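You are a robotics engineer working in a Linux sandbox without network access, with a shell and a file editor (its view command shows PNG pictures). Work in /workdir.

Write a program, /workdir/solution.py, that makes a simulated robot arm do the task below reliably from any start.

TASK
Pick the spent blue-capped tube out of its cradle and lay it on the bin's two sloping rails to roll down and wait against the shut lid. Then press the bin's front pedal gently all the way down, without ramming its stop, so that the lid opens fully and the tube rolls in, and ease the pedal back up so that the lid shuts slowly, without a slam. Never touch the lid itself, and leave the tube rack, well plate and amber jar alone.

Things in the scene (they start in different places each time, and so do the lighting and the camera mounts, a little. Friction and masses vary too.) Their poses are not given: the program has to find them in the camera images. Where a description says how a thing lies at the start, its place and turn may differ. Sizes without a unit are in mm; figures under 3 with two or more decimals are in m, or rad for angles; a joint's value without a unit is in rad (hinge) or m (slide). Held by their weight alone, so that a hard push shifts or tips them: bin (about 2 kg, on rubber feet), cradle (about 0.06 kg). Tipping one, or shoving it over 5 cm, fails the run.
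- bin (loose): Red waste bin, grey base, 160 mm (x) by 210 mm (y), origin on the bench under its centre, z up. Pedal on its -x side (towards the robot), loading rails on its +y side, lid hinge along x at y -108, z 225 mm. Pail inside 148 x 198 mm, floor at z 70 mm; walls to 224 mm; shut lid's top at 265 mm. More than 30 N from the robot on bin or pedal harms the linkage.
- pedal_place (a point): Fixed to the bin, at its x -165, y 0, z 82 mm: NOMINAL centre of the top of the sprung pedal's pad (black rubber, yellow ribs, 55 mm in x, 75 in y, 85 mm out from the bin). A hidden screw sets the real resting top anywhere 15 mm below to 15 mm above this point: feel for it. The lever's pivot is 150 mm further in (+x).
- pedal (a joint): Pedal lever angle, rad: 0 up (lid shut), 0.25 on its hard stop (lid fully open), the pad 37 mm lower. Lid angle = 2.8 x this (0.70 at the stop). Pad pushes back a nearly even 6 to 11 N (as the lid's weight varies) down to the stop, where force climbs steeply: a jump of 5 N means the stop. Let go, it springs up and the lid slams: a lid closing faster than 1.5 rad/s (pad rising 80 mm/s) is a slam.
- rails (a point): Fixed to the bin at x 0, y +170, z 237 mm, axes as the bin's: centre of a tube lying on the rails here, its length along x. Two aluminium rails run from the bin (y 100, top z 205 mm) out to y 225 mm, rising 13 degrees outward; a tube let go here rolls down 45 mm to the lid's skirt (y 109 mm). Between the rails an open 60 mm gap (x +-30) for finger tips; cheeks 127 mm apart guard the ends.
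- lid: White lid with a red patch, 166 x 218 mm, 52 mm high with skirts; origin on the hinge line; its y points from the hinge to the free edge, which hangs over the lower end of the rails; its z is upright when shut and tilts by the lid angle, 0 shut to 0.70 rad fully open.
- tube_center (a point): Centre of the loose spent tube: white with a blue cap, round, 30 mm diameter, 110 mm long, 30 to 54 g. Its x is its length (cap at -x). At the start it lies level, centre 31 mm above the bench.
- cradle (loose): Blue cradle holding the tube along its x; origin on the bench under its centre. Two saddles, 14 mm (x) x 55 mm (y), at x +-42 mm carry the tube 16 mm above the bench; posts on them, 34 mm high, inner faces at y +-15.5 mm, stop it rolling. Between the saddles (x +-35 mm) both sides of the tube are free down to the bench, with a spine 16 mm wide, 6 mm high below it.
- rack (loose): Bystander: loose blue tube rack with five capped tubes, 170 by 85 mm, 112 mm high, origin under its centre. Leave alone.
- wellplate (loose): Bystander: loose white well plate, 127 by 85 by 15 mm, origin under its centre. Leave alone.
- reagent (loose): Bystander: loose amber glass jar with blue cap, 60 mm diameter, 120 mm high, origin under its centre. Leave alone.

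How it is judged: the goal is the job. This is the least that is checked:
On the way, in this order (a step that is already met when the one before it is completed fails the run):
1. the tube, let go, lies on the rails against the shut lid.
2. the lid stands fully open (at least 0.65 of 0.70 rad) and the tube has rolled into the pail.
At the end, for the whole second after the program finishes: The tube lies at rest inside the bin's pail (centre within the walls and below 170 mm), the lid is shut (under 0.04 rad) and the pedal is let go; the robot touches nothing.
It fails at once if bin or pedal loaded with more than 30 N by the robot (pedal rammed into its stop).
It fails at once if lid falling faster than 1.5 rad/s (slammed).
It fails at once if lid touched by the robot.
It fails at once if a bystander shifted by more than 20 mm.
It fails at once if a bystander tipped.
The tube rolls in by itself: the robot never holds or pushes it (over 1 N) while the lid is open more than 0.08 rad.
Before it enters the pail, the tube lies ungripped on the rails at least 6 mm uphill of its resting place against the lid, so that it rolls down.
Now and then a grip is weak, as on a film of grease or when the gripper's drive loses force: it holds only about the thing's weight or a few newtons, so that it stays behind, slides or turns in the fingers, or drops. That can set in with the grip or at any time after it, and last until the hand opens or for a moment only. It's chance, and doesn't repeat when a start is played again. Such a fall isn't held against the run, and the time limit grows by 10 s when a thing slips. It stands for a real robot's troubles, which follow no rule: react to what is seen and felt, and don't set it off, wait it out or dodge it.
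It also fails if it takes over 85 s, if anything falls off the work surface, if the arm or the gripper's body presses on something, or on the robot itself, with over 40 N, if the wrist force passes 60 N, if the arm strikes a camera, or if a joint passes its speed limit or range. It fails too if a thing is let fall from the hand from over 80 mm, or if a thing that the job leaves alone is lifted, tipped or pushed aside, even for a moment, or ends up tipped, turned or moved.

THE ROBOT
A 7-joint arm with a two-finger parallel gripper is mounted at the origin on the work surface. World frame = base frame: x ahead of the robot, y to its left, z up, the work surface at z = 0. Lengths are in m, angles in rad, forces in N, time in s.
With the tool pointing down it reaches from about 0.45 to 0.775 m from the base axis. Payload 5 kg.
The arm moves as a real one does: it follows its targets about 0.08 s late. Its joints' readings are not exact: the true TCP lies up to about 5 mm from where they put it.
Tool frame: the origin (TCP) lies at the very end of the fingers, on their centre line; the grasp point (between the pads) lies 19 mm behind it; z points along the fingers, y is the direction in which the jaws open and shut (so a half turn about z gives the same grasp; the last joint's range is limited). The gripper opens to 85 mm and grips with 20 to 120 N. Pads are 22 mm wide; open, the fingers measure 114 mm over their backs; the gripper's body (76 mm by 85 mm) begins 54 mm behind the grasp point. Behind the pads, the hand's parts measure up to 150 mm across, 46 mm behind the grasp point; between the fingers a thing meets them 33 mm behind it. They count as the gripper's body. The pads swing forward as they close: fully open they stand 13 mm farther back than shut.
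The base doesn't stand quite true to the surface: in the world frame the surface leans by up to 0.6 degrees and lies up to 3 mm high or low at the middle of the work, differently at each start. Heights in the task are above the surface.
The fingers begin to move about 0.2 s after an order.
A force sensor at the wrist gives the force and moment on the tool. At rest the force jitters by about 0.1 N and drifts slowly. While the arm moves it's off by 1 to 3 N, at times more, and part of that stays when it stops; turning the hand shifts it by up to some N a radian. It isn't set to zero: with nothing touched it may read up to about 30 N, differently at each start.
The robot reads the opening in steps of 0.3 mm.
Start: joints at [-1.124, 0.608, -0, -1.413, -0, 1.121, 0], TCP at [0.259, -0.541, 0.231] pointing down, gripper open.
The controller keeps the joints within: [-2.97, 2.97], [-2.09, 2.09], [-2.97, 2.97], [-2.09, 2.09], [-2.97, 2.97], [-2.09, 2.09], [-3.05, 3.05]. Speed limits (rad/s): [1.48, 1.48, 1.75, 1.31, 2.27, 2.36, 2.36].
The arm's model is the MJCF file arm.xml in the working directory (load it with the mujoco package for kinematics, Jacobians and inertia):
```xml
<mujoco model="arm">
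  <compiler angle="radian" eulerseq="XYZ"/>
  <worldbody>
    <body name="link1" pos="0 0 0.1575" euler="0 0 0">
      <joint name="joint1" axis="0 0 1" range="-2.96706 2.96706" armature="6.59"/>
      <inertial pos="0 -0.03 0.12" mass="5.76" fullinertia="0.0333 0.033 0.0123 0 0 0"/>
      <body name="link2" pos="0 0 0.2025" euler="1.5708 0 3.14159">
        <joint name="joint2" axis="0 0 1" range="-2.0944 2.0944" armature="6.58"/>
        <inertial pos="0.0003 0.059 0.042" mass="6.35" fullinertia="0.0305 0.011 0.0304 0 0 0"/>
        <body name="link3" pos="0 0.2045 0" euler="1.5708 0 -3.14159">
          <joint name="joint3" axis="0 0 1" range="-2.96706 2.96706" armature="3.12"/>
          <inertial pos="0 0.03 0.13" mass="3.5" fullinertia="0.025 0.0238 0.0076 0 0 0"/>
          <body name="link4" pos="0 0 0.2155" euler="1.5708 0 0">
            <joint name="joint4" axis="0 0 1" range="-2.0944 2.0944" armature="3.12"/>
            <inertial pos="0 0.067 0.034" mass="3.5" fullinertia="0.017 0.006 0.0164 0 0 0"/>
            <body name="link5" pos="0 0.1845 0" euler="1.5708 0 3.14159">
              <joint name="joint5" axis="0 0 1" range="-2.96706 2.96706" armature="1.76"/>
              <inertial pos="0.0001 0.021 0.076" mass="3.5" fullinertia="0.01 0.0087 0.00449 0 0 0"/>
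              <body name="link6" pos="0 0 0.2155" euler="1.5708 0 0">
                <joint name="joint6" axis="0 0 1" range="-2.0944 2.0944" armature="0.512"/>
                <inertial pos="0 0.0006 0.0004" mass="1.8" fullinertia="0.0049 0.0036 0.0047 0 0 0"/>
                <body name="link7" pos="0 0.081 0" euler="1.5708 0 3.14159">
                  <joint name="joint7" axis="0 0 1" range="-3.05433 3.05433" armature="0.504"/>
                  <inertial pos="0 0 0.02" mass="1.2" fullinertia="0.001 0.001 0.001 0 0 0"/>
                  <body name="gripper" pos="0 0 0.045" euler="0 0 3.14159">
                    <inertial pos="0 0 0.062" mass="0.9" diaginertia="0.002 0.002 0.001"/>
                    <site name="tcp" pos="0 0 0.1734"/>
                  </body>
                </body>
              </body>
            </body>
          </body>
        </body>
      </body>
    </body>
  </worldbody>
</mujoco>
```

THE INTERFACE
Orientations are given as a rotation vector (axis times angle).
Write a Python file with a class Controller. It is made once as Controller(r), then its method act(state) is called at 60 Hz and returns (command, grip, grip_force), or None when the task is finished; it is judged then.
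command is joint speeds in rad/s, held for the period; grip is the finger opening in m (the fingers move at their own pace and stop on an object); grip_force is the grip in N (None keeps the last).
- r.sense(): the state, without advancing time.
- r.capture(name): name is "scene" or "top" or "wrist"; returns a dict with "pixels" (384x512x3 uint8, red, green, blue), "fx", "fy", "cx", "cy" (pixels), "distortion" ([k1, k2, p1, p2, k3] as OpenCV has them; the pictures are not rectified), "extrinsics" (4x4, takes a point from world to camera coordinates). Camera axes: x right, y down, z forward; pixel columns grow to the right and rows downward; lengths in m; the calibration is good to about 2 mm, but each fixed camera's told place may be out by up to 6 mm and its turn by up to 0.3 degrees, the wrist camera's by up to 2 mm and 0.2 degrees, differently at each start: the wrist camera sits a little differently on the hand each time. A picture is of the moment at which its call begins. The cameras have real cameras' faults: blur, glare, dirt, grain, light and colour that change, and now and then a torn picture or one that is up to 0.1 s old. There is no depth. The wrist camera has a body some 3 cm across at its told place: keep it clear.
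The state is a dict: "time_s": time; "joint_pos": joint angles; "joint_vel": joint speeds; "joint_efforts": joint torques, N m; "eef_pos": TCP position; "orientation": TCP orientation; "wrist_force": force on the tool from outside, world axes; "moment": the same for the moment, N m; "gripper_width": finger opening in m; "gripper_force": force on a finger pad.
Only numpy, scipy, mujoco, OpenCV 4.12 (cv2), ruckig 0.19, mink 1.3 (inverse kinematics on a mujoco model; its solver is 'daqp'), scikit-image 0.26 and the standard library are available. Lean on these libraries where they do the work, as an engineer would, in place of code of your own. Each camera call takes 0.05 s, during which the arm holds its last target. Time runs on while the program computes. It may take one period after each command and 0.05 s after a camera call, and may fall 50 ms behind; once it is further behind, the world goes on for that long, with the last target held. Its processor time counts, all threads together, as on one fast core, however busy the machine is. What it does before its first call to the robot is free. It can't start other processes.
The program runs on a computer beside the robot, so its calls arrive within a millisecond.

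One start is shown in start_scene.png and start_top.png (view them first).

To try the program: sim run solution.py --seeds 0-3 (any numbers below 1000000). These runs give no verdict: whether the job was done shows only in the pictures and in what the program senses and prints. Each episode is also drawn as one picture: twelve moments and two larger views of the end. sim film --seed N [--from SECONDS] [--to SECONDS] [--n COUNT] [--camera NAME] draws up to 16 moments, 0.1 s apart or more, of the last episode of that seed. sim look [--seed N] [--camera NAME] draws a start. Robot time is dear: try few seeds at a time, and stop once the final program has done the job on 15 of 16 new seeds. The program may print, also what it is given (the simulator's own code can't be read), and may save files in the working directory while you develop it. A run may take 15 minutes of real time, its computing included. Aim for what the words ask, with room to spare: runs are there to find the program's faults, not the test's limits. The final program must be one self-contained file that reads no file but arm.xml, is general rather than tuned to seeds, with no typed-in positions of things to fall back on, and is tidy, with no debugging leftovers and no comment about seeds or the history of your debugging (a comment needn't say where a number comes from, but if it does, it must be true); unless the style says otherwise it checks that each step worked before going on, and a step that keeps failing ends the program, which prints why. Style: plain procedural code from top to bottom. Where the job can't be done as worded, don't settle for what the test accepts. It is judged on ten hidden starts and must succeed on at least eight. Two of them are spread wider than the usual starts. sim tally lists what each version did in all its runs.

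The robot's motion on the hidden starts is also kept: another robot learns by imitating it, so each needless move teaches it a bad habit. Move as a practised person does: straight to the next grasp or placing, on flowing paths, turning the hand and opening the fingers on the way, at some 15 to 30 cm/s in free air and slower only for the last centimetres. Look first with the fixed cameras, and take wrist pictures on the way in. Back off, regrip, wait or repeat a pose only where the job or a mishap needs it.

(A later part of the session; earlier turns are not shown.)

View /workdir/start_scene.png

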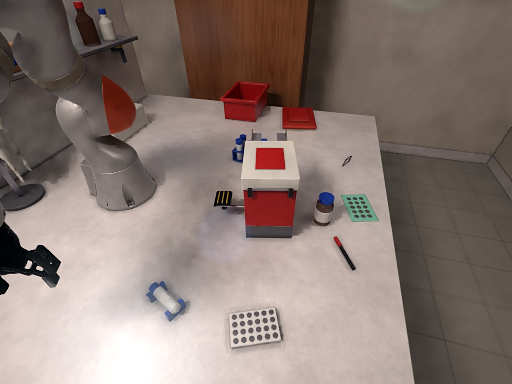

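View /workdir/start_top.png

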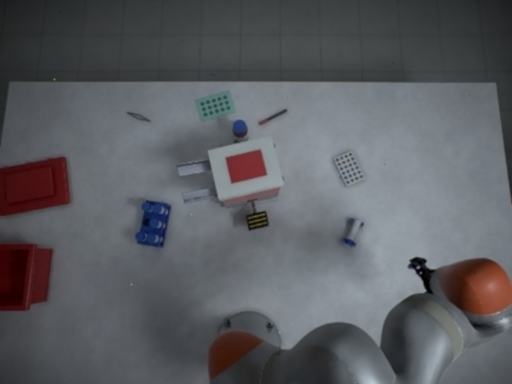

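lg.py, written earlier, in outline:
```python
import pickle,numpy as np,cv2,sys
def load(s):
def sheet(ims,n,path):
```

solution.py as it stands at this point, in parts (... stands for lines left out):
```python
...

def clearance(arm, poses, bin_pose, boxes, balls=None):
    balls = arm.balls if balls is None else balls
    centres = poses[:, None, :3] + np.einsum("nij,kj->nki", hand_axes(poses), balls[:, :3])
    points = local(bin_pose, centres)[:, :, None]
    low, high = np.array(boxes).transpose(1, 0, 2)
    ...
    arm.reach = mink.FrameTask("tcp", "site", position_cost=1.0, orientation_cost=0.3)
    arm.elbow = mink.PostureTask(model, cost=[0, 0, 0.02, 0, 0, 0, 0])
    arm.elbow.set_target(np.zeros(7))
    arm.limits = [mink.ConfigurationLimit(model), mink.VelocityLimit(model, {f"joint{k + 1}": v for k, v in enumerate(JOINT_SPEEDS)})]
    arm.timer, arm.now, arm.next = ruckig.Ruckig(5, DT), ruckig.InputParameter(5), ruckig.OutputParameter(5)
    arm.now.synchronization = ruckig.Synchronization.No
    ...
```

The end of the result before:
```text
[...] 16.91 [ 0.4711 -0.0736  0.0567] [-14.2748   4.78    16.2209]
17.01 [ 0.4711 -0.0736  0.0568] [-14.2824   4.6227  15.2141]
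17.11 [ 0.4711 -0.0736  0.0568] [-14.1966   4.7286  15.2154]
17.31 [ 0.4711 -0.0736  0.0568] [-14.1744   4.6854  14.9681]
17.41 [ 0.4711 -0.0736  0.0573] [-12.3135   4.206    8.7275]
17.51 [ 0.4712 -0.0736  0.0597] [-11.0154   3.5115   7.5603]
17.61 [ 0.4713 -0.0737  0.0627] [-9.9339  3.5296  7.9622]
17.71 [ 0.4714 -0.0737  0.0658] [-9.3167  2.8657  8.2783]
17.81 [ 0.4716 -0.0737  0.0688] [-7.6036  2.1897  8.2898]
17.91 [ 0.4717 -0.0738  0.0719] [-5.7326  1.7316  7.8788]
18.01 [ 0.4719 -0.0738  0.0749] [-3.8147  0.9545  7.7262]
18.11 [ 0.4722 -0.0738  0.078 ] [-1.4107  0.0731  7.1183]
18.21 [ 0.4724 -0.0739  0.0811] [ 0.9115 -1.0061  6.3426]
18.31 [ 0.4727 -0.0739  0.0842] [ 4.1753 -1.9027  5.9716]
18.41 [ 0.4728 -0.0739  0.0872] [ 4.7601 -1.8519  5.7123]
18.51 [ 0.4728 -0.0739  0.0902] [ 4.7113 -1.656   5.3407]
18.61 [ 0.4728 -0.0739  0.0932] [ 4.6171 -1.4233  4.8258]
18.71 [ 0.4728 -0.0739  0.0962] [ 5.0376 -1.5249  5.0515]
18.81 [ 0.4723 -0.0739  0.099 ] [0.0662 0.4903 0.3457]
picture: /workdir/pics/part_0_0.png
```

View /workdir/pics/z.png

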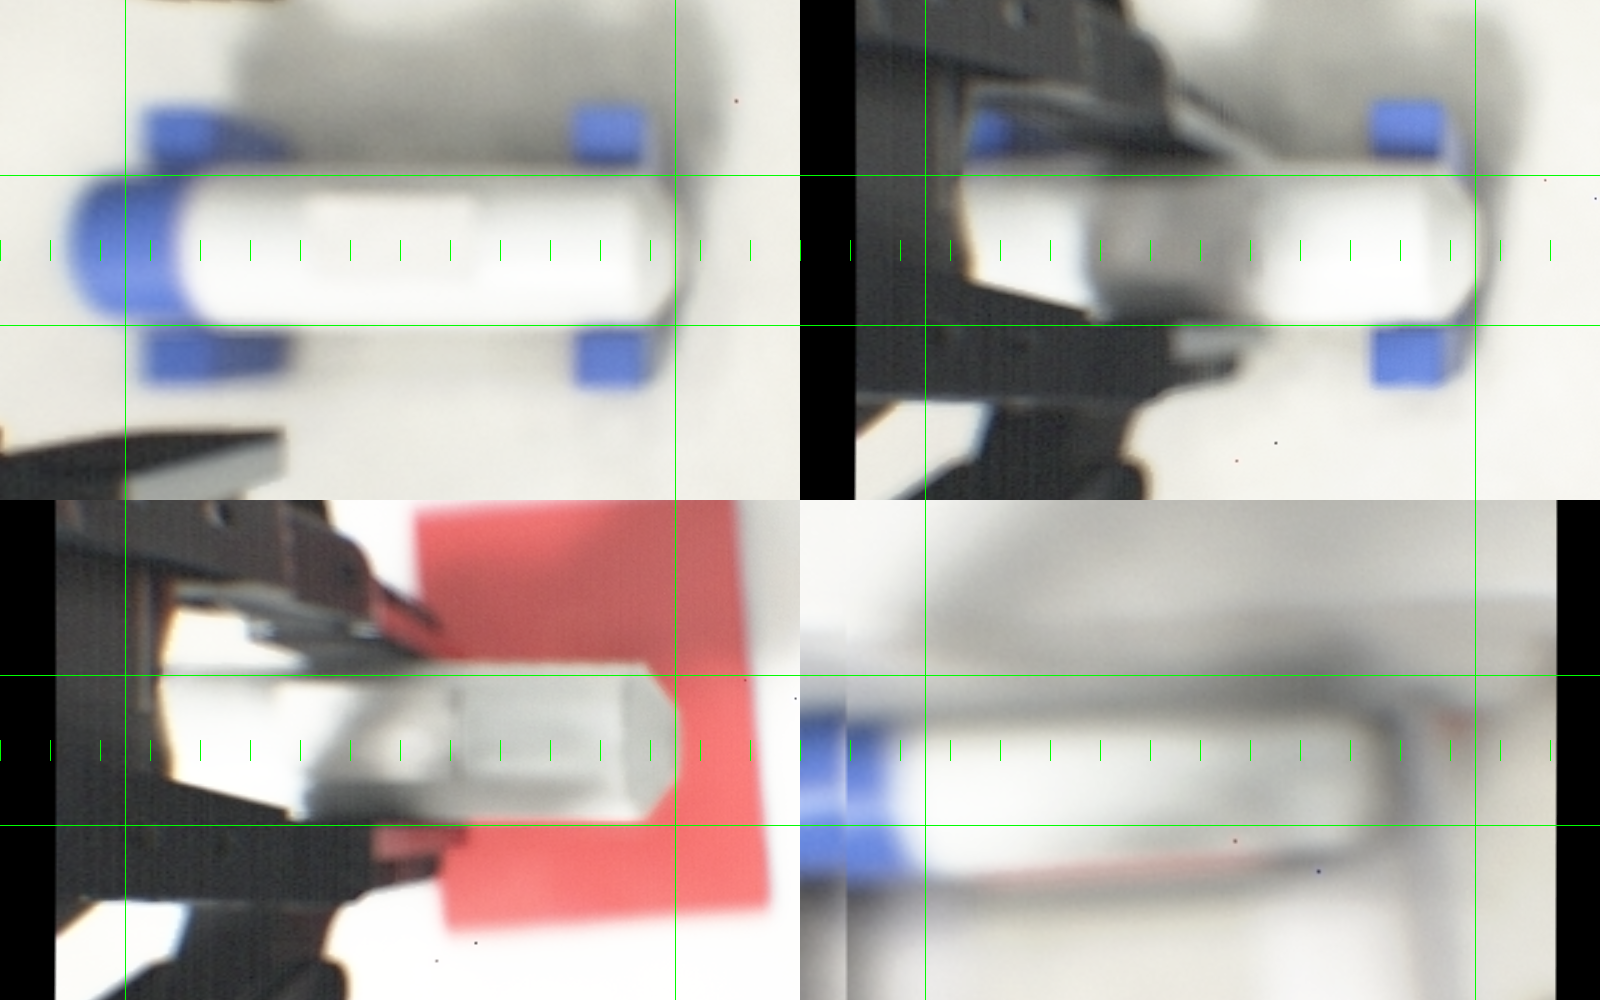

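```bash
cd /workdir; cat > solution.py <<'E'
"""Lay the spent tube on the bin's rails, then work the pedal so that it rolls in.

The job is one generator, `job`, at the end of this file; every `yield` lets one control
period pass, in which `step` moves the hand on along its path.

A thing's pose is (x, y, z, yaw[, pitch]). A hand pose is (x, y, z, yaw, roll, pitch) of the
TCP, with roll = pitch = 0 pointing straight down and the wrist camera on the side of `yaw`.
"""
import itertools
from types import SimpleNamespace

import cv2
import mink
import mujoco
import numpy as np
import ruckig
from scipy.interpolate import BSpline
from scipy.spatial.transform import Rotation

cv2.setNumThreads(1)

# The arm
DT = 1 / 60
LAG = 0.08
FREE_SPEED, ACCELERATION = 0.28, 0.6
JOINT_SPEEDS = np.array([1.48, 1.48, 1.75, 1.31, 2.27, 2.36, 2.36])
POSE_SCALE = np.array([1, 1, 1, 0.17, 0.3, 0.3])  # path length per metre and per radian
SHOULDER = np.array([0, 0, 0.36])
WRIST_BEHIND = 0.2994  # from the TCP back to the wrist's centre
WRIST_REACH = (0.423, 0.80)  # usable distances from the shoulder to the wrist's centre
DOWN = np.diag([1.0, -1.0, -1.0])

# The grip
GRIP_FORCE = 35.0
GRIP_DEPTH = 0.016  # the tube's axis lies this far behind the TCP
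OPEN_WIDTH, RELEASE_WIDTH = 0.058, 0.046

# The tube
TUBE_RADIUS, TUBE_HALF, CAP_LENGTH = 0.015, 0.055, 0.018
CAP_OFFSET = TUBE_HALF - CAP_LENGTH / 2
CRADLED_HEIGHT = 0.031

# The bin, in its own frame; obstacles are boxes given by two corners
LID_TOP = 0.265
PATCH_HALF = (0.045, 0.060)
LAY_POINT = np.array([0.0, 0.175, 0.238])
REST_POINT = np.array([0.0, 0.124, 0.226])
PRESS_POINT = np.array([-0.171, 0.0, 0.082])
PIVOT = np.array([-0.015, 0.0, 0.05])
BODY = [((-0.083, -0.115, 0), (0.083, 0.109, LID_TOP))]
RAILS = [((-0.068, 0.1, 0.19), (0.068, 0.225, 0.255))]
PEDAL = [((-0.193, -0.038, 0), (-0.08, 0.038, 0.097))]
OPEN_LID = [((-0.083, -0.135, 0.2), (0.083, -0.06, 0.32)), ((-0.083, -0.06, 0.2), (0.083, 0.06, 0.40))]
BESIDE_PEDAL = [((-0.4, 0.13, 0), (0, 0.4, 0.11)), ((-0.4, -0.4, 0), (0, -0.13, 0.11))]
WHOLE_BIN = BODY + RAILS + PEDAL

# The pedal
PEDAL_SPEED, CREEP_SPEED = 0.028, 0.007
TOUCH_FORCE, STOP_JUMP = 3.5, 5.0
CREEP_DEPTH, LEAST_TRAVEL, MOST_TRAVEL = 0.0335, 0.033, 0.048
SIDE_GIVE = 0.0005  # m/s per newton with which the hand yields sideways


class GiveUp(Exception):
    """A step has kept failing."""


# ---------------------------------------------------------------- geometry

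def turn(yaw, pitch=0.0):
    cy, sy, cp, sp = np.cos(yaw), np.sin(yaw), np.cos(pitch), np.sin(pitch)
    return np.array([[cy * cp, -sy, cy * sp], [sy * cp, cy, sy * sp], [-sp, 0.0, cp]])


def placed(pose, points):
    """From a thing's frame to the world."""
    return np.asarray(points) @ turn(*pose[3:]).T + pose[:3]


def local(pose, points):
    """From the world to a thing's frame."""
    return (np.asarray(points) - pose[:3]) @ turn(*pose[3:])


def wrap(angle, period=2 * np.pi):
    return (angle + period / 2) % period - period / 2


def box(xs, ys, zs):
    return np.array(list(itertools.product(xs, ys, zs)), float)


def rod(xs, radius):
    angles = np.linspace(0, 2 * np.pi, 16, endpoint=False)
    return np.array([[x, radius * np.cos(a), radius * np.sin(a)] for x in xs for a in angles])


def hand_axes(pose):
    return Rotation.from_euler("ZXY", pose[..., 3:]).as_matrix() @ DOWN


def backed(pose, distance):
    """The hand pose drawn back along the fingers."""
    result = np.array(pose, float)
    result[..., :3] -= distance * hand_axes(result)[..., 2]
    return result


def raised(pose, height):
    return pose + [0, 0, height, 0, 0, 0]


# ---------------------------------------------------------------- what things look like
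# A thing is a list of convex parts, far ones first, each of which has the thing's colour (1)
# or hides it (0). `half` is the half size of the area around it that is compared.

TUBE_BODY = np.vstack([rod((CAP_LENGTH - TUBE_HALF, 0.048), TUBE_RADIUS), rod((TUBE_HALF,), 0.0075)])
TUBE_CAP = rod((-TUBE_HALF, CAP_LENGTH - TUBE_HALF), TUBE_RADIUS)
SADDLE_XS = ((-0.049, -0.035), (0.035, 0.049))
SADDLES = [box(xs, (-0.0275, 0.0275), (-0.031, -0.015)) for xs in SADDLE_XS]
SPINE = box((-0.035, 0.035), (-0.008, 0.008), (-0.031, -0.025))
POSTS = {side: [box(xs, (side * 0.0155, side * 0.0275), (-0.015, 0.003)) for xs in SADDLE_XS] for side in (-1, 1)}


def slab(half):
    corners = box((-half[0], half[0]), (-half[1], half[1]), (0,))
    return lambda eye: [(corners, 1)]


def empty_cradle_parts(eye):
    return [(part, 1) for part in (SPINE, *SADDLES, *POSTS[-1], *POSTS[1])]


def full_cradle_parts(eye):
    near = 1 if eye[1] > 0 else -1
    tube = [(TUBE_BODY, 0), (TUBE_CAP, 1)]
    if eye[0] > CAP_LENGTH - TUBE_HALF:
        tube.reverse()
    return [(part, 1) for part in (SPINE, *SADDLES, *POSTS[-near])] + tube + [(part, 1) for part in POSTS[near]]


def tube_outline_parts(eye):
    return [(TUBE_BODY, 1), (TUBE_CAP, 1)]


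PATCH = SimpleNamespace(colour="red", parts=slab(PATCH_HALF), half=(0.07, 0.09), cells=72)
FULL_CRADLE = SimpleNamespace(colour="blue", parts=full_cradle_parts, half=(0.07, 0.045), cells=72)
EMPTY_CRADLE = SimpleNamespace(colour="blue", parts=empty_cradle_parts, half=(0.07, 0.045), cells=72)
TUBE_OUTLINE = SimpleNamespace(colour="pale", parts=tube_outline_parts, half=(0.08, 0.03), cells=130)


# ---------------------------------------------------------------- seeing

def look(r, camera):
    """A picture as maps of redness, blueness and brightness, with the camera's geometry."""
    shot = r.capture(camera)
    rgb = shot["pixels"].astype(np.float32)
    sample = rgb[::8, ::8].reshape(-1, 3)
    brightness = sample.sum(1)
    white = np.median(sample[brightness >= np.median(brightness)], axis=0) + 1
    red, green, blue = cv2.split(rgb / white)
    return SimpleNamespace(
        K=np.array([[shot["fx"], 0, shot["cx"]], [0, shot["fy"], shot["cy"]], [0, 0, 1.0]]),
        distortion=np.asarray(shot["distortion"], float), E=shot["extrinsics"],
        red=np.clip((red - green) / (red + 0.1), -0.1, 1), blue=np.clip((blue - red) / (blue + 0.1), -0.1, 1),
        grey=(red + green + blue) / 3, clear=np.ones_like(red))


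def eye_of(view):
    return -view.E[:3, :3].T @ view.E[:3, 3]


def cover(view, solids):
    """1 in the pixels in which the given convex solids appear, else 0."""
    mask = np.zeros_like(view.clear)
    for points in solids:
        seen = points @ view.E[:3, :3].T + view.E[:3, 3]
        pixels = seen[:, :2] / seen[:, 2:] * np.diag(view.K)[:2] + view.K[:2, 2]
        cv2.fillConvexPoly(mask, cv2.convexHull(np.rint(pixels).astype(np.int32)), 1.0)
    return mask


def look_past_fingers(r):
    """A wrist picture with the gripper masked out. `hand` takes points from the hand's frame
    (origin at the TCP, z back along the fingers) to the world."""
    state = r.sense()
    view = look(r, "wrist")
    view.hand = np.eye(4)
    view.hand[:3, :3] = Rotation.from_rotvec(state["orientation"]).as_matrix() @ DOWN
    view.hand[:3, 3] = state["eef_pos"]
    inner = state["gripper_width"] / 2 - 0.003
    solids = [box((-0.02, 0.02), (-0.08, 0.08), (0.062, 0.09))]
    for side in (-1, 1):
        solids.append(box((-0.014, 0.014), (side * inner, side * (inner + 0.02)), (-0.002, 0.06)))
        solids.append(box((-0.022, 0.022), (side * (inner - 0.004), side * 0.075), (0.042, 0.08)))
    view.clear -= cover(seen_from_hand(view), solids)
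    return view


def seen_from_hand(view):
    return SimpleNamespace(**{**vars(view), "E": view.E @ view.hand})


def flatten(view, image, corner, step, size):
    """The image resampled onto a grid in the level plane through `corner`."""
    plane = np.array([[step, 0, corner[0]], [0, step, corner[1]], [0, 0, corner[2]], [0, 0, 1]])
    to_grid = np.linalg.inv(view.E[:3] @ plane)
    maps = cv2.initUndistortRectifyMap(view.K, view.distortion, to_grid, np.eye(3), size, cv2.CV_32FC1)
    return cv2.remap(image, *maps, cv2.INTER_LINEAR)


def draw(parts, pose, eye, corner, step, cells, fine=4):
    """How a thing seen from `eye` would look after `flatten`."""
    canvas = np.zeros((cells * fine, cells * fine), np.uint8)
    axes = turn(*pose[3:])
    for points, value in parts(axes.T @ (eye - pose[:3])):
        rays = points @ axes.T + (pose[:3] - eye)
        flat = eye[:2] + rays[:, :2] * ((corner[2] - eye[2]) / rays[:, 2:])
        pixels = ((flat - corner[:2]) / step + 0.5) * fine - 0.5
        cv2.fillConvexPoly(canvas, cv2.convexHull(np.rint(pixels * 16).astype(np.int32)), 255 * value, cv2.LINE_8, 4)
    return cv2.resize(canvas, (cells, cells), interpolation=cv2.INTER_AREA).astype(np.float32) / 255


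def search(views, thing, height):
    """The rough pose at which a thing best matches the pictures, anywhere in the arm's range."""
    step, corner, size = 0.004, np.array([0.1, -0.8, height]), (220, 380)
    flat = sum(flatten(view, getattr(view, thing.colour), corner, step, size) for view in views)
    flat = cv2.GaussianBlur(flat, (0, 0), 1.0)
    flat[::2, ::2] += 0.1  # a contrast floor, so that faint stains cannot score well
    middle = round(max(thing.half) / step)
    best_score, best_pose = -1.0, None
    for yaw in np.radians(np.arange(-180, 180, 10)):
        template = draw(thing.parts, np.array([middle * step, middle * step, 0, yaw]), np.array([0, 0, 99.0]),
                        np.zeros(3), step, 2 * middle + 1)
        scores = cv2.matchTemplate(flat, cv2.GaussianBlur(template, (0, 0), 1.0), cv2.TM_CCOEFF_NORMED)
        _, score, _, at = cv2.minMaxLoc(scores)
        if score > best_score:
            best_score, best_pose = score, np.r_[corner[:2] + (np.array(at) + middle) * step, height, yaw]
    return best_pose


def fit(view, thing, guess, free=(0, 1, 3)):
    """Adjust the `free` parts of a pose until the drawn thing matches the picture, from
    blurred to sharp. Returns the pose and the correlation reached."""
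    cells, eye = thing.cells, eye_of(view)
    step = 2 * np.hypot(*thing.half) / cells
    corner = guess[:3] - (cells - 1) / 2 * np.array([step, step, 0])
    seen = flatten(view, getattr(view, thing.colour), corner, step, (cells, cells))
    clear = flatten(view, view.clear, corner, step, (cells, cells)) > 0.99
    nudges = np.diag([0.001, 0.001, 0.003, 0.015, 0.05])[list(free), :len(guess)]
    pose = guess.copy()
    for blur in (3.0, 3.0, 2.0, 1.5, 1.0, 1.0, 1.0):
        used = clear & (draw(slab(thing.half), pose, eye, corner, step, cells, 1) > 0)
        if used.sum() < 300:
            return guess, 0.0
        drawn = [draw(thing.parts, at, eye, corner, step, cells) for at in (pose, *(pose + nudges), *(pose - nudges))]
        slopes = [(more - less) / 2 for more, less in zip(drawn[1:], drawn[1 + len(free):])]
        target, *columns = [cv2.GaussianBlur(image * used, (0, 0), blur)[used]
                            for image in (seen, drawn[0], np.ones_like(seen), *slopes)]
        gain, _, *moves = np.linalg.lstsq(np.transpose(columns), target, rcond=None)[0]
        if gain < 0.03:
            return guess, 0.0
        pose += np.clip(np.array(moves) / gain, -8, 8) @ nudges
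    return pose, np.corrcoef(columns[0], target)[0, 1]


def agree(sightings, tolerance=0.003):
    return len(sightings) > 1 and np.linalg.norm((sightings[-1] - sightings[-2])[:3]) < tolerance


def survey(r):
    """Find the bin (by its lid's red patch) and the cradled tube with the fixed cameras."""
    for _ in range(5):
        views = {camera: look(r, camera) for camera in ("top", "scene")}
        found = []
        for thing, height, least in ((PATCH, LID_TOP, 0.9), (FULL_CRADLE, CRADLED_HEIGHT, 0.68)):
            guess = search(views.values(), thing, height)
            fits = [fit(view, thing, guess) for view in views.values()]
            found.append([pose for pose, match in fits if match > least])
        if all(found):
            patch, cradle = (np.mean(poses, axis=0) for poses in found)
            return SimpleNamespace(bin=np.r_[patch[:2], 0.0, wrap(patch[3], np.pi)], cradle=cradle, start_views=views)
    raise GiveUp("the fixed cameras do not show the bin and the cradled tube")


def sight_cradled(view, guess):
    pose, match = fit(view, FULL_CRADLE, guess, free=(0, 1, 2, 3))
    print("DBG cradle", pose - guess, match)
    return pose if match > 0.8 else None


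def sight_patch(view, bin_pose):
    """The bin's pose from a wrist picture of the lid, taken with the tube in the hand."""
    tube = rod((-0.065, 0.065), TUBE_RADIUS + 0.004) + [0, 0, GRIP_DEPTH]
    past_tube = SimpleNamespace(**{**vars(view), "clear": view.clear * (1 - cover(seen_from_hand(view), [tube]))})
    pose, match = fit(past_tube, PATCH, bin_pose + [0, 0, LID_TOP, 0], free=(0, 1, 2, 3))
    print("DBG patch", pose - bin_pose - [0, 0, LID_TOP, 0], match)
    return pose - [0, 0, LID_TOP, 0] if match > 0.85 else None


def sight_held(view, bin_pose, held):
    """The tube's pose in the hand, from its outline against the red patch."""
    backdrop = placed(bin_pose, box(*[(0.004 - half, half - 0.004) for half in PATCH_HALF], (LID_TOP,)))
    from_hand = seen_from_hand(view)
    from_hand.clear = view.clear * cover(view, [backdrop])
    from_hand.pale = -view.red
    pose, match = fit(from_hand, TUBE_OUTLINE, held, free=(0, 1, 2, 4))
    print("DBG held", pose - held, match)
    return pose if match > 0.9 else None


def blue_spots(view, centre, reach, before=None):
    """Cap-sized blue spots within `reach` of `centre` and at its height, strongest first,
    leaving out what was blue in the view `before`."""
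    step = 0.003
    cells = 2 * round(reach / step) + 1
    corner = centre - cells // 2 * np.array([step, step, 0])
    blue = view.blue if before is None else view.blue - cv2.dilate(before.blue.clip(0), np.ones((3, 3)))
    flat = cv2.GaussianBlur(flatten(view, blue * view.clear, corner, step, (cells, cells)), (0, 0), 1.5)
    flat -= np.median(flat).clip(0)
    count, labels, stats, _ = cv2.connectedComponentsWithStats((flat > 0.08).astype(np.uint8))
    spots = []
    for label in 1 + np.flatnonzero(stats[1:count, cv2.CC_STAT_AREA] >= 15):
        blob = flat * (labels == label)
        rows, columns = np.nonzero(blob > blob.max() / 2)
        if blob.max() > 0.13 and 150e-6 < len(rows) * step ** 2 < 2000e-6:
            spots.append((blob.max(), corner + step * np.array([columns.mean(), rows.mean(), 0])))
    print("DBG spots", spots)
    return [point for _, point in sorted(spots, key=lambda spot: -spot[0])]


def waiting_at_lid(view, bin_pose, before=None):
    """Whether the cap shows where it must be if the tube lies on the rails against the lid."""
    caps = [local(bin_pose, cap) - REST_POINT for cap in blue_spots(view, placed(bin_pose, REST_POINT), 0.09, before)]
    print("DBG caps", caps)
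    return any(abs(abs(x) - CAP_OFFSET) < 0.022 and abs(y) < 0.018 for x, y, _ in caps)


def sight_loose(view, cap, reach=0.025):
    """The pose of a lying tube with its cap near `cap`: a blue patch of the cap's size from
    which two parallel edges run on, the tube's width apart."""
    step, cells = 0.002, 141
    corner = cap - cells // 2 * np.array([step, step, 0])
    clear = flatten(view, view.clear, corner, step, (cells, cells))
    blue = cv2.GaussianBlur(flatten(view, view.blue, corner, step, (cells, cells)) * clear, (0, 0), 1.0)
    shade = np.log(cv2.GaussianBlur(flatten(view, view.grey, corner, step, (cells, cells)), (0, 0), 0.8) + 0.05)
    offsets = np.indices((cells, cells)) - cells // 2
    near = cv2.blur(blue, (9, 9)) * (np.hypot(*offsets) * step < reach)
    if near.max() < 0.1:
        return None
    strongest = np.argsort(-near, axis=None)[:100]
    centres = np.c_[strongest % cells, strongest // cells]
    yaws = np.radians(np.arange(-180, 180, 3))
    axes = np.array([turn(yaw)[:2, :2] for yaw in yaws])

    def mean_at(image, xs, ys):
        points = np.einsum("aij,pj->api", axes, box(xs, ys, (0,))[:, :2] / step)
        where = (centres[:, None, None] + points).astype(np.float32).reshape(len(centres), -1, 2)
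        return cv2.remap(image, where, None, cv2.INTER_LINEAR).reshape(len(centres), len(yaws), -1).mean(-1)

    across, along = (-0.01, 0, 0.01), np.linspace(0.02, 0.085, 6)
    score = (mean_at(blue, (-0.005, 0.005), across) - 0.5 * mean_at(blue, (-0.014, 0.014), across)
             - 0.5 * mean_at(blue, (0,), (-0.02, 0.02)) - mean_at(blue, along, (0,))) / near.max()
    for side in (-1, 1):
        edge = mean_at(shade, along, (side * 0.012,)) - mean_at(shade, along, (side * 0.018,))
        score += 0.5 * np.tanh(np.maximum(edge, -0.3 * edge) / 0.12)
    score *= mean_at(clear, along, (0,))
    which, angle = np.unravel_index(np.argmax(score), score.shape)
    print("DBG loose", score.max(), near.max(), yaws[angle])
    if score.max() < 0.6:
        return None
    return np.r_[corner[:2] + step * centres[which] + CAP_OFFSET * axes[angle, :, 0], cap[2], yaws[angle]]


def sight_fallen(view, guess):
    pose = sight_loose(view, placed(guess, (-CAP_OFFSET, 0, 0)), 0.015)
    if pose is None or abs(wrap(pose[3] - guess[3])) > 0.3:
        return None
    return np.r_[pose[:3], guess[3] + wrap(pose[3] - guess[3])]


def on_lid(scene, point):
    x, y, z = local(scene.bin, point)
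    return abs(x) < 0.09 and abs(y) < 0.109 and z > LID_TOP


def new_caps(view, scene, before):
    """Where a cap may lie, on the lid or on the bench, that was not there at the start."""
    lid_centre = placed(scene.bin, (0, 0, LID_TOP + TUBE_RADIUS))
    caps = [cap for cap in blue_spots(view, lid_centre, 0.15, before) if on_lid(scene, cap)]
    return caps + blue_spots(view, np.array([0.3, 0, scene.cradle[2] - CRADLED_HEIGHT + TUBE_RADIUS]), 0.75, before)


# ---------------------------------------------------------------- planning

def clearance(arm, poses, bin_pose, boxes):
    """For each hand pose, the least gap between the hand and wrist (as balls) and the boxes."""
    centres = poses[:, None, :3] + np.einsum("nij,kj->nki", hand_axes(poses), arm.balls[:, :3])
    points = local(bin_pose, centres)[:, :, None]
    low, high = np.transpose(boxes, (1, 0, 2))
    outside = np.maximum(low - points, points - high)
    gaps = np.linalg.norm(outside.clip(0), axis=-1) + outside.max(-1).clip(None, 0)
    return (gaps.min(-1) - arm.balls[:, 3]).min(-1)


def overreach(poses):
    span = np.linalg.norm(backed(poses, WRIST_BEHIND)[..., :3] - SHOULDER, axis=-1)
    return np.maximum(WRIST_REACH[0] - span, span - WRIST_REACH[1]).clip(0)


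def stances(point, yaws, rolls, pitches):
    """Hand poses at a point, as far as the last joint's range allows; rolls, pitches in degrees."""
    bearing = np.arctan2(point[1], point[0])
    yaws = [bearing + wrap(yaw - bearing) for yaw in yaws if abs(wrap(yaw - bearing)) < 2.6]
    return np.array([[*point, *angles] for angles in itertools.product(yaws, np.radians(rolls), np.radians(pitches))])


def plan_lay(bin_pose, held):
    """The hand pose that puts the held tube level on the rails."""
    pitch = np.clip(-held[4] * np.cos(held[3]), -0.5, 0.5)
    centre = placed(bin_pose, LAY_POINT) - turn(bin_pose[3], pitch) @ (held[0], 0, held[2])
    return np.r_[centre, bin_pose[3], 0.0, pitch]


def plan_grasp(arm, scene, tube, depth):
    """The most upright grasp that clears the bin and is in reach both here and at the rails."""
    poses = backed(stances(tube[:3], (tube[3], tube[3] + np.pi), range(-8, 9, 4), range(-28, 29, 4)), -depth)
    gap = np.min([clearance(arm, backed(poses, distance), scene.bin, WHOLE_BIN) for distance in (0, 0.05, 0.1)], axis=0)
    over_rails = np.array([[*placed(scene.bin, LAY_POINT + [0, 0, 0.05]), scene.bin[3], 0, pitch] for pitch in poses[:, 5]])
    turning = np.abs(poses[:, 3] - arm.pose[3]) + np.abs(poses[:, 3] - scene.bin[3])
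    cost = (0.15 * turning + 2 * np.abs(poses[:, 4]) + np.abs(poses[:, 5]) + 60 * (0.03 - gap).clip(0)
            + 200 * (overreach(poses) + overreach(backed(poses, 0.1)) + overreach(over_rails)))
    best = np.argmin(cost)
    print("DBG grasp", poses[best], gap[best])
    if overreach(poses[best]) > 0.008 or gap[best] < -0.012:
        raise GiveUp("the tube lies where the hand cannot get at it")
    return poses[best]


def plan_press(arm, bin_pose):
    """The most upright pose on the pedal that is in reach and keeps the wrist off the open lid."""
    yaws = bin_pose[3] + np.radians(np.arange(-90, 91, 30))
    poses = stances(placed(bin_pose, PRESS_POINT), yaws, range(-32, 33, 4), range(-32, 33, 4))
    lean = np.arccos(-hand_axes(poses)[:, 2, 2])
    cost = 0.1 * np.abs(poses[:, 3] - arm.pose[3]) + lean + 10 * (lean - 0.55).clip(0)
    for height in (-0.015, -0.055):
        pressed = raised(poses, height)
        gap = clearance(arm, pressed, bin_pose, BODY + OPEN_LID + BESIDE_PEDAL)
        cost += 40 * (0.025 - gap).clip(0) + 200 * overreach(pressed)
    return poses[np.argmin(cost)]


def curve(points, count=400):
    """A smooth curve guided by control poses, and the path length at each of its samples."""
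    degree = min(2, len(points) - 1)
    knots = np.r_[[0] * degree, np.linspace(0, 1, len(points) - degree + 1), [1] * degree]
    poses = BSpline(knots, np.array(points), degree)(np.linspace(0, 1, count))
    return poses, np.r_[0, np.cumsum(np.linalg.norm(np.diff(poses, axis=0) * POSE_SCALE, axis=1))]


def straight(pose, length):
    """Control poses for leaving `pose` straight back along the fingers."""
    return [pose, backed(pose, 0.5 * length), backed(pose, 1.5 * length)]


def route(arm, scene, leave, arrive):
    """Join two runs of control poses by the shortest arch that clears the bin and is in reach."""
    arches = [(0, 0.35, 0.65), *itertools.product((0.2, 0.3, 0.34, 0.38), (0, 0.15, 0.35), (0.65, 1))]
    best_cost, best_points = np.inf, None
    for height, *shares in arches:
        middle = [leave[-1] + share * (arrive[0] - leave[-1]) for share in shares]
        points = [*leave, *[raised(pose, max(0, height - pose[2])) for pose in middle], *arrive]
        poses, lengths = curve(points, 50)
        wanted = np.minimum(0.022, 0.5 * np.minimum(lengths, lengths[-1] - lengths) - 0.03)
        shortfall = (wanted - clearance(arm, poses, scene.bin, WHOLE_BIN)).clip(0)
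        cost = lengths[-1] + 30 * shortfall.max() + 10 * overreach(poses).max()
        if cost < best_cost:
            best_cost, best_points = cost, points
    return best_points


# ---------------------------------------------------------------- moving

def make_arm():
    model = mujoco.MjModel.from_xml_path("arm.xml")
    model.jnt_range[:] += [0.015, -0.015]
    arm = SimpleNamespace(config=mink.Configuration(model), grip=0.085, rate=0.0, strain=0.0, state=None, forces=[])
    arm.hand_task = mink.FrameTask("tcp", "site", position_cost=1.0, orientation_cost=0.3)
    arm.elbow_task = mink.PostureTask(model, cost=[0, 0, 0.02, 0, 0, 0, 0])
    arm.elbow_task.set_target(np.zeros(7))
    top_speeds = {f"joint{k + 1}": 0.85 * speed for k, speed in enumerate(JOINT_SPEEDS)}
    arm.limits = [mink.ConfigurationLimit(model), mink.VelocityLimit(model, top_speeds)]
    arm.smoother, arm.shift, arm.next_shift = ruckig.Ruckig(6, DT), ruckig.InputParameter(6), ruckig.OutputParameter(6)
    arm.shift.max_velocity = 0.08 / POSE_SCALE
    arm.shift.max_acceleration = 0.4 / POSE_SCALE
    arm.shift.max_jerk = 4.0 / POSE_SCALE
    return arm


def wake(r, arm):
    """Start from where the arm stands, and model its hand as balls (x, y, z, radius in the tool frame)."""
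    state = r.sense()
    arm.config.update(state["joint_pos"])
    axes = Rotation.from_rotvec(state["orientation"]).as_matrix()
    arm.pose = arm.start = np.r_[state["eef_pos"], Rotation.from_matrix(axes @ DOWN).as_euler("ZXY")]
    camera = (eye_of(look(r, "wrist")) - state["eef_pos"]) @ axes
    finger = ((0.025, -0.014, 0.014), (0.04, -0.04, 0.016), (0.055, -0.07, 0.02))
    arm.balls = np.array([*[(0, side * y, z, radius) for side in (-1, 1) for y, z, radius in finger],
                          (0, 0, -0.10, 0.05), (0, 0, -0.15, 0.05), (0, 0, -0.218, 0.06),
                          (0, 0, -WRIST_BEHIND, 0.095), (*camera, 0.025)])
    follow(arm, [arm.pose, arm.pose])


def follow(arm, points, speed=FREE_SPEED):
    """Set off along a curve. `arm.left` counts down to its end. `arm.speed` caps the speed, and
    each (distance, speed) in `arm.zones` caps it over that last stretch."""
    arm.path, arm.lengths = curve(points)
    arm.left, arm.speed, arm.zones = arm.lengths[-1], speed, []
    steps = np.diff(arm.lengths) + 1e-9
    headings = np.diff(arm.path, axis=0) * POSE_SCALE / steps[:, None]
    bend = np.linalg.norm(np.diff(headings, axis=0), axis=1) / steps[1:] + 1e-9
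    arm.bend_speeds = np.r_[speed, np.sqrt(1.5 * ACCELERATION / bend).clip(0.03), 0.0]
    arm.shift.current_position = arm.shift.current_velocity = arm.shift.current_acceleration = np.zeros(6)
    arm.shift.target_position = np.zeros(6)


def aim(arm, goal):
    """Blend a correction into the running move, so that it ends at `goal`."""
    arm.shift.target_position = goal - arm.path[-1]


def halt(arm):
    """Stop a slow move where the hand really is, which is a little behind its target."""
    done = arm.lengths[-1] - arm.left - arm.rate * LAG
    arm.pose, arm.rate = along_path(arm, done), 0.0
    follow(arm, [arm.pose, arm.pose])


def along_path(arm, done):
    return np.array([np.interp(done, arm.lengths, column) for column in arm.path.T]) + arm.shift.current_position


def step(arm):
    """One control period along the path; returns the joint speeds."""
    done = arm.lengths[-1] - arm.left
    ahead = arm.lengths >= done
    gaps = np.r_[arm.lengths[ahead] - done, [arm.left - distance for distance, _ in arm.zones]]
    speeds = np.r_[arm.bend_speeds[ahead], [speed for _, speed in arm.zones]]
    allowed = np.sqrt(speeds ** 2 + 1.6 * ACCELERATION * (gaps - arm.rate * DT).clip(0)).min()
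    wanted = min(arm.speed, max(allowed, 0.004), max(0.02, 0.7 * arm.rate / (arm.strain + 1e-9)) if arm.strain > 0.5 else np.inf)
    arm.rate += np.clip(wanted - arm.rate, -1.5 * ACCELERATION * DT, ACCELERATION * DT)
    arm.left = max(0.0, arm.left - arm.rate * DT)
    shifting = arm.smoother.update(arm.shift, arm.next_shift) == ruckig.Result.Working
    arm.next_shift.pass_to_input(arm.shift)
    arm.moving = shifting or arm.left > 0
    arm.pose = along_path(arm, arm.lengths[-1] - arm.left)
    arm.hand_task.set_target(mink.SE3.from_rotation_and_translation(mink.SO3.from_matrix(hand_axes(arm.pose)), arm.pose[:3]))
    joint_speeds = mink.solve_ik(arm.config, [arm.hand_task, arm.elbow_task], DT, "daqp", damping=1e-5, limits=arm.limits)
    arm.config.integrate_inplace(joint_speeds, DT)
    arm.strain = np.max(np.abs(joint_speeds) / JOINT_SPEEDS)
    return joint_speeds


def until(condition):
    while not condition():
        yield


def pause(seconds, condition=lambda: False):
    """Wait so long, or until the condition holds."""
    for _ in range(round(seconds / DT)):
        if condition():
            return
        yield


def arrive(arm):
    yield
    yield from until(lambda: not arm.moving)


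def brake(arm):
    arm.speed = 0.0
    yield from until(lambda: arm.rate < 1e-6)


def force(arm, periods=1):
    """The wrist force, averaged over the last control periods."""
    return np.mean(arm.forces[-periods:], axis=0)


def holding(arm):
    return abs(arm.state["gripper_width"] - 2 * TUBE_RADIUS) < 0.008


def feel_down(arm, threshold):
    """Go on down the path until something pushes back, and stop there. Returns whether it did."""
    yield from pause(0.15)
    while arm.moving:
        if force(arm)[2] - np.median(np.array(arm.forces[-30:])[:, 2]) > threshold:
            halt(arm)
            return True
        yield
    return False


# ---------------------------------------------------------------- the steps of the job

def pick(r, arm, scene, tube, cradled):
    """Grasp the tube, correcting by wrist pictures on the way down. Returns its pose in the
    hand's frame, or None if the fingers do not hold it."""
    depth = GRIP_DEPTH if cradled else 0.008 if on_lid(scene, tube[:3]) else 0.011
    grasp = plan_grasp(arm, scene, tube, depth)
    height = arm.pose[2] - grasp[2]
    if np.linalg.norm((backed(grasp, height) - arm.pose) * POSE_SCALE) < 0.6 * height:
        follow(arm, [arm.pose, backed(grasp, 0.6 * height), backed(grasp, 0.2 * height), grasp])
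    else:
        follow(arm, route(arm, scene, [arm.pose], straight(grasp, 0.09)[::-1]))
    arm.zones = [(0.11, 0.16), (0.015, 0.07) if cradled else (0.045, 0.018)]
    arm.grip = OPEN_WIDTH
    sightings, seen = [], tube
    for distance in (0.12, 0.085, 0.06):
        yield from until(lambda: arm.left < distance)
        pose = (sight_cradled if cradled else sight_fallen)(look_past_fingers(r), seen)
        if pose is not None:
            sightings.append(pose)
            seen = np.median(sightings, axis=0)
            seen[2] = np.clip(seen[2], tube[2] - 0.005, tube[2] + 0.007)
            aim(arm, grasp + np.r_[seen - tube, 0, 0])
        yield
        if agree(sightings):
            break
    if cradled:
        scene.cradle = seen
        yield from until(lambda: arm.left < 0.006)
    else:
        yield from until(lambda: arm.left < 0.045)
        if (yield from feel_down(arm, 3.0)):
            follow(arm, [arm.pose, backed(arm.pose, 0.006)])
            yield from arrive(arm)
    arm.grip = 0.0
    yield from pause(1.0, lambda: arm.state["gripper_force"] > 0.7 * GRIP_FORCE)
    yield from pause(0.05)
    print("DBG grip", arm.state["gripper_width"], arm.state["gripper_force"])
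    if not holding(arm):
        return None
    flipped = np.cos(grasp[3] - tube[3]) < 0
    return np.array([0, 0, depth, np.pi * flipped, grasp[5] if flipped else -grasp[5]])


def lay(r, arm, scene, held):
    """Carry the tube over the lid, sighting the bin and the tube in the hand on the way, set it
    on the rails and let go. Returns False if the tube is lost before that."""
    def lost():
        return not holding(arm)

    goal = plan_lay(scene.bin, held)
    over_lid = [np.r_[placed(scene.bin, (x, y, LID_TOP + 0.036)), goal[3:]] for x, y in ((-0.038, -0.085), (-0.023, 0.02))]
    overshoot = 0.008
    down = [raised(goal, height) for height in (over_lid[0][2] - goal[2], 0.02, -overshoot)]
    follow(arm, route(arm, scene, straight(arm.pose, 0.03), over_lid + down))
    last_stretch = curve([over_lid[0], *over_lid, *down])[1][-1]
    arm.zones = [(last_stretch - 0.03, 0.2), (overshoot + 0.045, 0.03)]
    bins, helds = [], []
    for travelled in (0.045, 0.085, 0.115):
        yield from until(lambda: arm.left < last_stretch - travelled or lost())
        if lost():
            return False
        view = look_past_fingers(r)
        pose = sight_patch(view, scene.bin)
        yield
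        if pose is not None:
            bins.append(pose)
            pose_in_hand = sight_held(view, pose, held)
            helds += [] if pose_in_hand is None else [pose_in_hand]
            yield
        if agree(bins) and helds:
            break
    if bins:
        scene.bin = np.median(bins, axis=0)
        scene.bin[2] = np.clip(scene.bin[2], -0.01, 0.01)
    if helds:
        change = np.median(helds, axis=0) - held
        held = held + np.where(np.abs(change) > [0.002, np.inf, 0.006, np.inf, 0.12], change, 0)
    goal = plan_lay(scene.bin, held)
    aim(arm, raised(goal, -overshoot))
    if bins and helds:
        arm.zones[-1] = (overshoot + 0.018, 0.035)
    arm.zones.append((overshoot + 0.006, 0.010))
    yield from until(lambda: arm.left < arm.zones[1][0] or lost())
    if lost():
        return False
    touched = yield from feel_down(arm, 2.5)
    print("DBG touch", touched, arm.state["eef_pos"] - goal[:3])
    arm.grip = RELEASE_WIDTH
    return True


def leave_rails(r, arm, scene):
    """Lift off the rails and swing round towards the pedal, checking on the way that the tube
    has rolled down to the lid. Returns whether it has; the hand is then still moving."""
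    pad = plan_press(arm, scene.bin)
    print("DBG pad", pad)
    yield from pause(1.0, lambda: arm.state["gripper_width"] > RELEASE_WIDTH - 0.008)
    up = [raised(arm.pose, height) for height in (0, 0.02, 0.075)]
    corner = np.r_[placed(scene.bin, (-0.17, 0.16, 0.30)), (2 * arm.pose[3:] + pad[3:]) / 3]
    follow(arm, [*up, corner, *[raised(pad, height) for height in (0.16, 0.05, -0.075)]])
    arm.zones = [(0.075 + 0.03, PEDAL_SPEED)]
    for x in (-0.05, -0.07):
        yield from until(lambda: local(scene.bin, arm.state["eef_pos"])[0] < x)
        if waiting_at_lid(look_past_fingers(r), scene.bin):
            return True
        yield
    return False


def go_to_pedal(arm, scene):
    """Head for the pedal from anywhere; the hand is still moving on return."""
    pad = plan_press(arm, scene.bin)
    follow(arm, route(arm, scene, [arm.pose], [raised(pad, height) for height in (0.16, 0.05, -0.075)]))
    arm.zones = [(0.075 + 0.03, PEDAL_SPEED)]
    yield


def ride_pad(arm, scene, pad):
    """Keep the finger tips on their spot of the pad: follow its arc, and yield to side forces."""
    depth = np.clip(pad.top - arm.pose[2], 0, MOST_TRAVEL)
    over_pivot = pad.top - scene.bin[2] - PIVOT[2]
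    swing = depth * (over_pivot - depth / 2) / (PRESS_POINT[0] - PIVOT[0])
    if force(arm, 2)[2] - pad.unloaded[2] > TOUCH_FORCE:
        pad.give += SIDE_GIVE * DT * (force(arm, 2) - pad.unloaded)[:2]
    offset = pad.give + swing * turn(scene.bin[3])[:2, 0]
    aim(arm, np.r_[pad.spot + offset, arm.path[-1][2:]])


def press(r, arm, scene):
    """Feel for the pad, press it to its stop, and ease it back up. Returns whether the stop
    was met and whether the tube has left the rails."""
    arm.grip = 0.0
    yield from until(lambda: arm.left < arm.zones[0][0])
    yield from pause(0.2)
    pad = SimpleNamespace(spot=arm.path[-1][:2], give=np.zeros(2), top=arm.pose[2], unloaded=force(arm, 6))
    loads, on_stop, depth = [], False, 0.0
    while arm.left > 0 and depth < MOST_TRAVEL and not on_stop:
        load = (force(arm, 2) - pad.unloaded)[2]
        if load < TOUCH_FORCE and depth < 0.006:
            pad.top, loads = arm.state["eef_pos"][2], []
        else:
            loads.append(load)
        depth = pad.top - arm.state["eef_pos"][2]
        on_stop = load > 20 or (depth > 0.01 and load > np.median(loads) + STOP_JUMP)
        arm.speed = PEDAL_SPEED if pad.top - arm.pose[2] < CREEP_DEPTH else CREEP_SPEED
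        ride_pad(arm, scene, pad)
        if not on_stop:
            yield
    halt(arm)
    print("DBG stop", on_stop, pad.top - scene.bin[2] - PRESS_POINT[2], depth, np.median(loads), pad.give)
    rolled_in = False
    for _ in range(4):
        yield from pause(0.25)
        rolled_in = not waiting_at_lid(look(r, "top"), scene.bin, scene.start_views["top"])
        if rolled_in:
            break
    follow(arm, [arm.pose, raised(arm.pose, pad.top + 0.035 - arm.pose[2])], speed=PEDAL_SPEED)
    while arm.state["eef_pos"][2] < pad.top + 0.004:
        ride_pad(arm, scene, pad)
        yield
    arm.speed = FREE_SPEED
    yield from arrive(arm)
    return on_stop and depth > LEAST_TRAVEL, rolled_in


def hover(arm, scene, point):
    """Bring the wrist camera over a point, with the hand well clear of the bin."""
    bearing = np.arctan2(point[1], point[0])
    poses = np.vstack([stances(point + [0, 0, height], bearing + np.radians((-60, 0, 60)), (-15, 0, 15), range(-30, 31, 10))
                       for height in (0.1, 0.16, 0.3)])
    poses[:, :2] -= hand_axes(poses)[:, :2, 2] * (poses[:, 2:3] - point[2]) + 0.035 * hand_axes(poses)[:, :2, 0]
    cost = (0.1 * np.abs(poses[:, 3] - arm.pose[3]) + np.abs(poses[:, 4:]).sum(1) + 5 * poses[:, 2]
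            + 60 * (0.03 - clearance(arm, poses, scene.bin, WHOLE_BIN)).clip(0) + 200 * overreach(poses))
    follow(arm, route(arm, scene, [arm.pose], [poses[np.argmin(cost)]]))
    yield from arrive(arm)
    yield from pause(0.2)


def in_cradle(view, scene):
    """The tube's pose if the picture shows it seated in the cradle, else None."""
    pose, full = fit(view, FULL_CRADLE, scene.cradle)
    _, empty = fit(view, EMPTY_CRADLE, scene.cradle)
    print("DBG in cradle", full, empty)
    return pose if full > max(0.85, empty + 0.05) else None


def find_again(r, arm, scene):
    """After a miss or a drop: returns where the tube is ("cradle", "loose" or "rails") and its pose."""
    yield from brake(arm)
    arm.grip = OPEN_WIDTH
    yield from pause(0.5, lambda: arm.state["gripper_width"] > RELEASE_WIDTH)
    floor = LID_TOP if arm.pose[2] > 0.2 and np.hypot(*(arm.pose - np.r_[scene.bin, 0, 0])[:2]) < 0.25 else 0.07
    follow(arm, [arm.pose, backed(arm.pose, max(0, floor + 0.04 - arm.pose[2]))])
    yield from arrive(arm)
    yield from pause(0.2)
    for attempt in range(3):
        tube = in_cradle(look_past_fingers(r), scene)
        if tube is not None:
            return "cradle", tube
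        caps = yield from resting_caps(r, scene)
        if waiting_at_lid(look(r, "top"), scene.bin, scene.start_views["top"]):
            caps.insert(0, placed(scene.bin, REST_POINT))
        if attempt > 0 or np.hypot(*(arm.pose[:2] - scene.cradle[:2])) < 0.1:
            caps.append(placed(scene.cradle, (-CAP_OFFSET, 0, 0)))
        for cap in caps[:3]:
            yield from hover(arm, scene, cap)
            view = look_past_fingers(r)
            if abs(cap[2] - REST_POINT[2]) < 0.02:
                if waiting_at_lid(view, scene.bin):
                    return "rails", None
                continue
            tube = in_cradle(view, scene)
            if tube is not None:
                return "cradle", tube
            tube = sight_loose(view, cap, 0.04)
            if tube is not None:
                return "loose", tube
        follow(arm, route(arm, scene, [arm.pose], [arm.start]))
        yield from arrive(arm)
    raise GiveUp("the tube is lost and no camera shows it")


def resting_caps(r, scene):
    """Places of new blue spots in the fixed cameras, once they have stopped moving."""
    earlier = []
    for _ in range(12):
        caps = [cap for camera, before in scene.start_views.items() for cap in new_caps(look(r, camera), scene, before)[:2]]
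        resting = [cap for cap in caps if any(np.linalg.norm(cap - other) < 0.004 for other in earlier)]
        if resting or not (caps or earlier):
            return resting
        earlier = caps
        yield from pause(0.3)
    return earlier


def tube_to_rails(r, arm, scene, place, tube):
    """Get the tube to wait against the lid; the hand is then on its way to the pedal."""
    for _ in range(5):
        if place == "rails":
            yield from go_to_pedal(arm, scene)
            return
        held = yield from pick(r, arm, scene, tube, place == "cradle")
        if held is None:
            print("The fingers missed the tube.")
        elif not (yield from lay(r, arm, scene, held)):
            print("The tube slipped out of the fingers.")
        elif (yield from leave_rails(r, arm, scene)):
            return
        else:
            print("The tube was not seen against the lid.")
        place, tube = yield from find_again(r, arm, scene)
        print("DBG found", place, tube, arm.state["time_s"])
    raise GiveUp("the tube could not be brought onto the rails")


def job(r, arm):
    try:
        wake(r, arm)
        scene = survey(r)
        print("DBG survey", scene.bin, scene.cradle)
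        yield from tube_to_rails(r, arm, scene, "cradle", scene.cradle)
        for _ in range(3):
            opened, rolled_in = yield from press(r, arm, scene)
            if opened and rolled_in:
                break
            print("The tube is still on the rails." if opened else "The pedal's stop was not felt.")
            yield from go_to_pedal(arm, scene)
        else:
            raise GiveUp("pressing the pedal did not get the tube into the bin")
        print("Done.")
    except GiveUp as reason:
        print(f"Stopped: {reason}.")


class Controller:
    def __init__(self, r):
        self.arm = make_arm()
        self.job = job(r, self.arm)

    def act(self, state):
        self.arm.state = state
        self.arm.forces.append(np.array(state["wrist_force"]))
        try:
            next(self.job)
        except StopIteration:
            return None
        return step(self.arm), self.arm.grip, GRIP_FORCE
E
cat > ex4.py <<'E'
from lg import *
import solution as S,time
np.set_printoptions(precision=4,suppress=True,linewidth=200)
class R:
    def __init__(s,x): s.x=x
    def sense(s): return s.x[1]
    def capture(s,n): return s.x[2]
if __name__=='__main__':
  caps,T=load(0)
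  b=np.array([.6409,-.107,0,-.2422])
  for k in (8,9,10):
    t=time.process_time();v=S.look_past_fingers(R(caps[k]));p=S.sight_patch(v,b);t1=time.process_time();S.sight_held(v,p,np.array([0,0,.016,0,0.]));print(t1-t,time.process_time()-t1)
  b=b+[-.002,-.005,.002,.02]
  for k in (13,14,15): print(S.waiting_at_lid(S.look_past_fingers(R(caps[k])),b))
  for k in (16,17,19): print(S.waiting_at_lid(S.look(R(caps[k]),'top'),b,S.look(R(caps[1]),'top')))
  c=np.array([.459,-.460,.031,.11])
  for k in (3,4,5):
    t=time.process_time();print(S.sight_loose(S.look_past_fingers(R(caps[k])),S.placed(c,(-.046,0,0))),time.process_time()-t)
E
OMP_NUM_THREADS=1 python ex4.py
```

```text
DBG patch [-0.002  -0.0049  0.0026  0.0275] 0.9843307474777341
DBG held [ 0.0011 -0.0012  0.0119  0.      0.2105] 0.9684539392213042
0.02606533100000008 0.0201126479999999
DBG patch [-0.0023 -0.0055  0.0022  0.0179] 0.9978827518077794
DBG held [ 0.0005 -0.0012  0.0059  0.      0.048 ] 0.973330010348407
0.02188255799999994 0.017935727000000012
DBG patch [0.0026 0.0088 0.0141 0.0181] 0.9980819750867841
DBG held [0.0018 0.0006 0.0124 0.     0.0511] 0.960251319730131
0.012581805000000057 0.016266425999999945
DBG spots [(np.float32(0.20872529), array([0.6206, 0.0397, 0.228 ]))]
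DBG caps [array([-0.0513,  0.0199,  0.    ])]
False
DBG spots [(np.float32(0.37449965), array([0.6197, 0.0285, 0.228 ]))]
DBG caps [array([-0.0497,  0.0088,  0.    ])]
True
DBG spots [(np.float32(0.44158548), array([0.6123, 0.0238, 0.228 ]))]
DBG caps [array([-0.0559,  0.0026,  0.    ])]
True
DBG spots []
DBG caps []
False
DBG spots []
DBG caps []
False
DBG spots []
DBG caps []
False
DBG loose 1.6229007 0.4039778 0.10471975511965978
[ 0.453  -0.4602  0.031   0.1047] 0.016965467000000012
DBG loose 1.6574328 0.4298716 0.10471975511965978
[ 0.451  -0.4602  0.031   0.1047] 0.01607183600000006
DBG loose 1.4376912 0.32709864 0.7330382858376184
[ 0.4475 -0.4503  0.031   0.733 ] 0.01625645600000003
```

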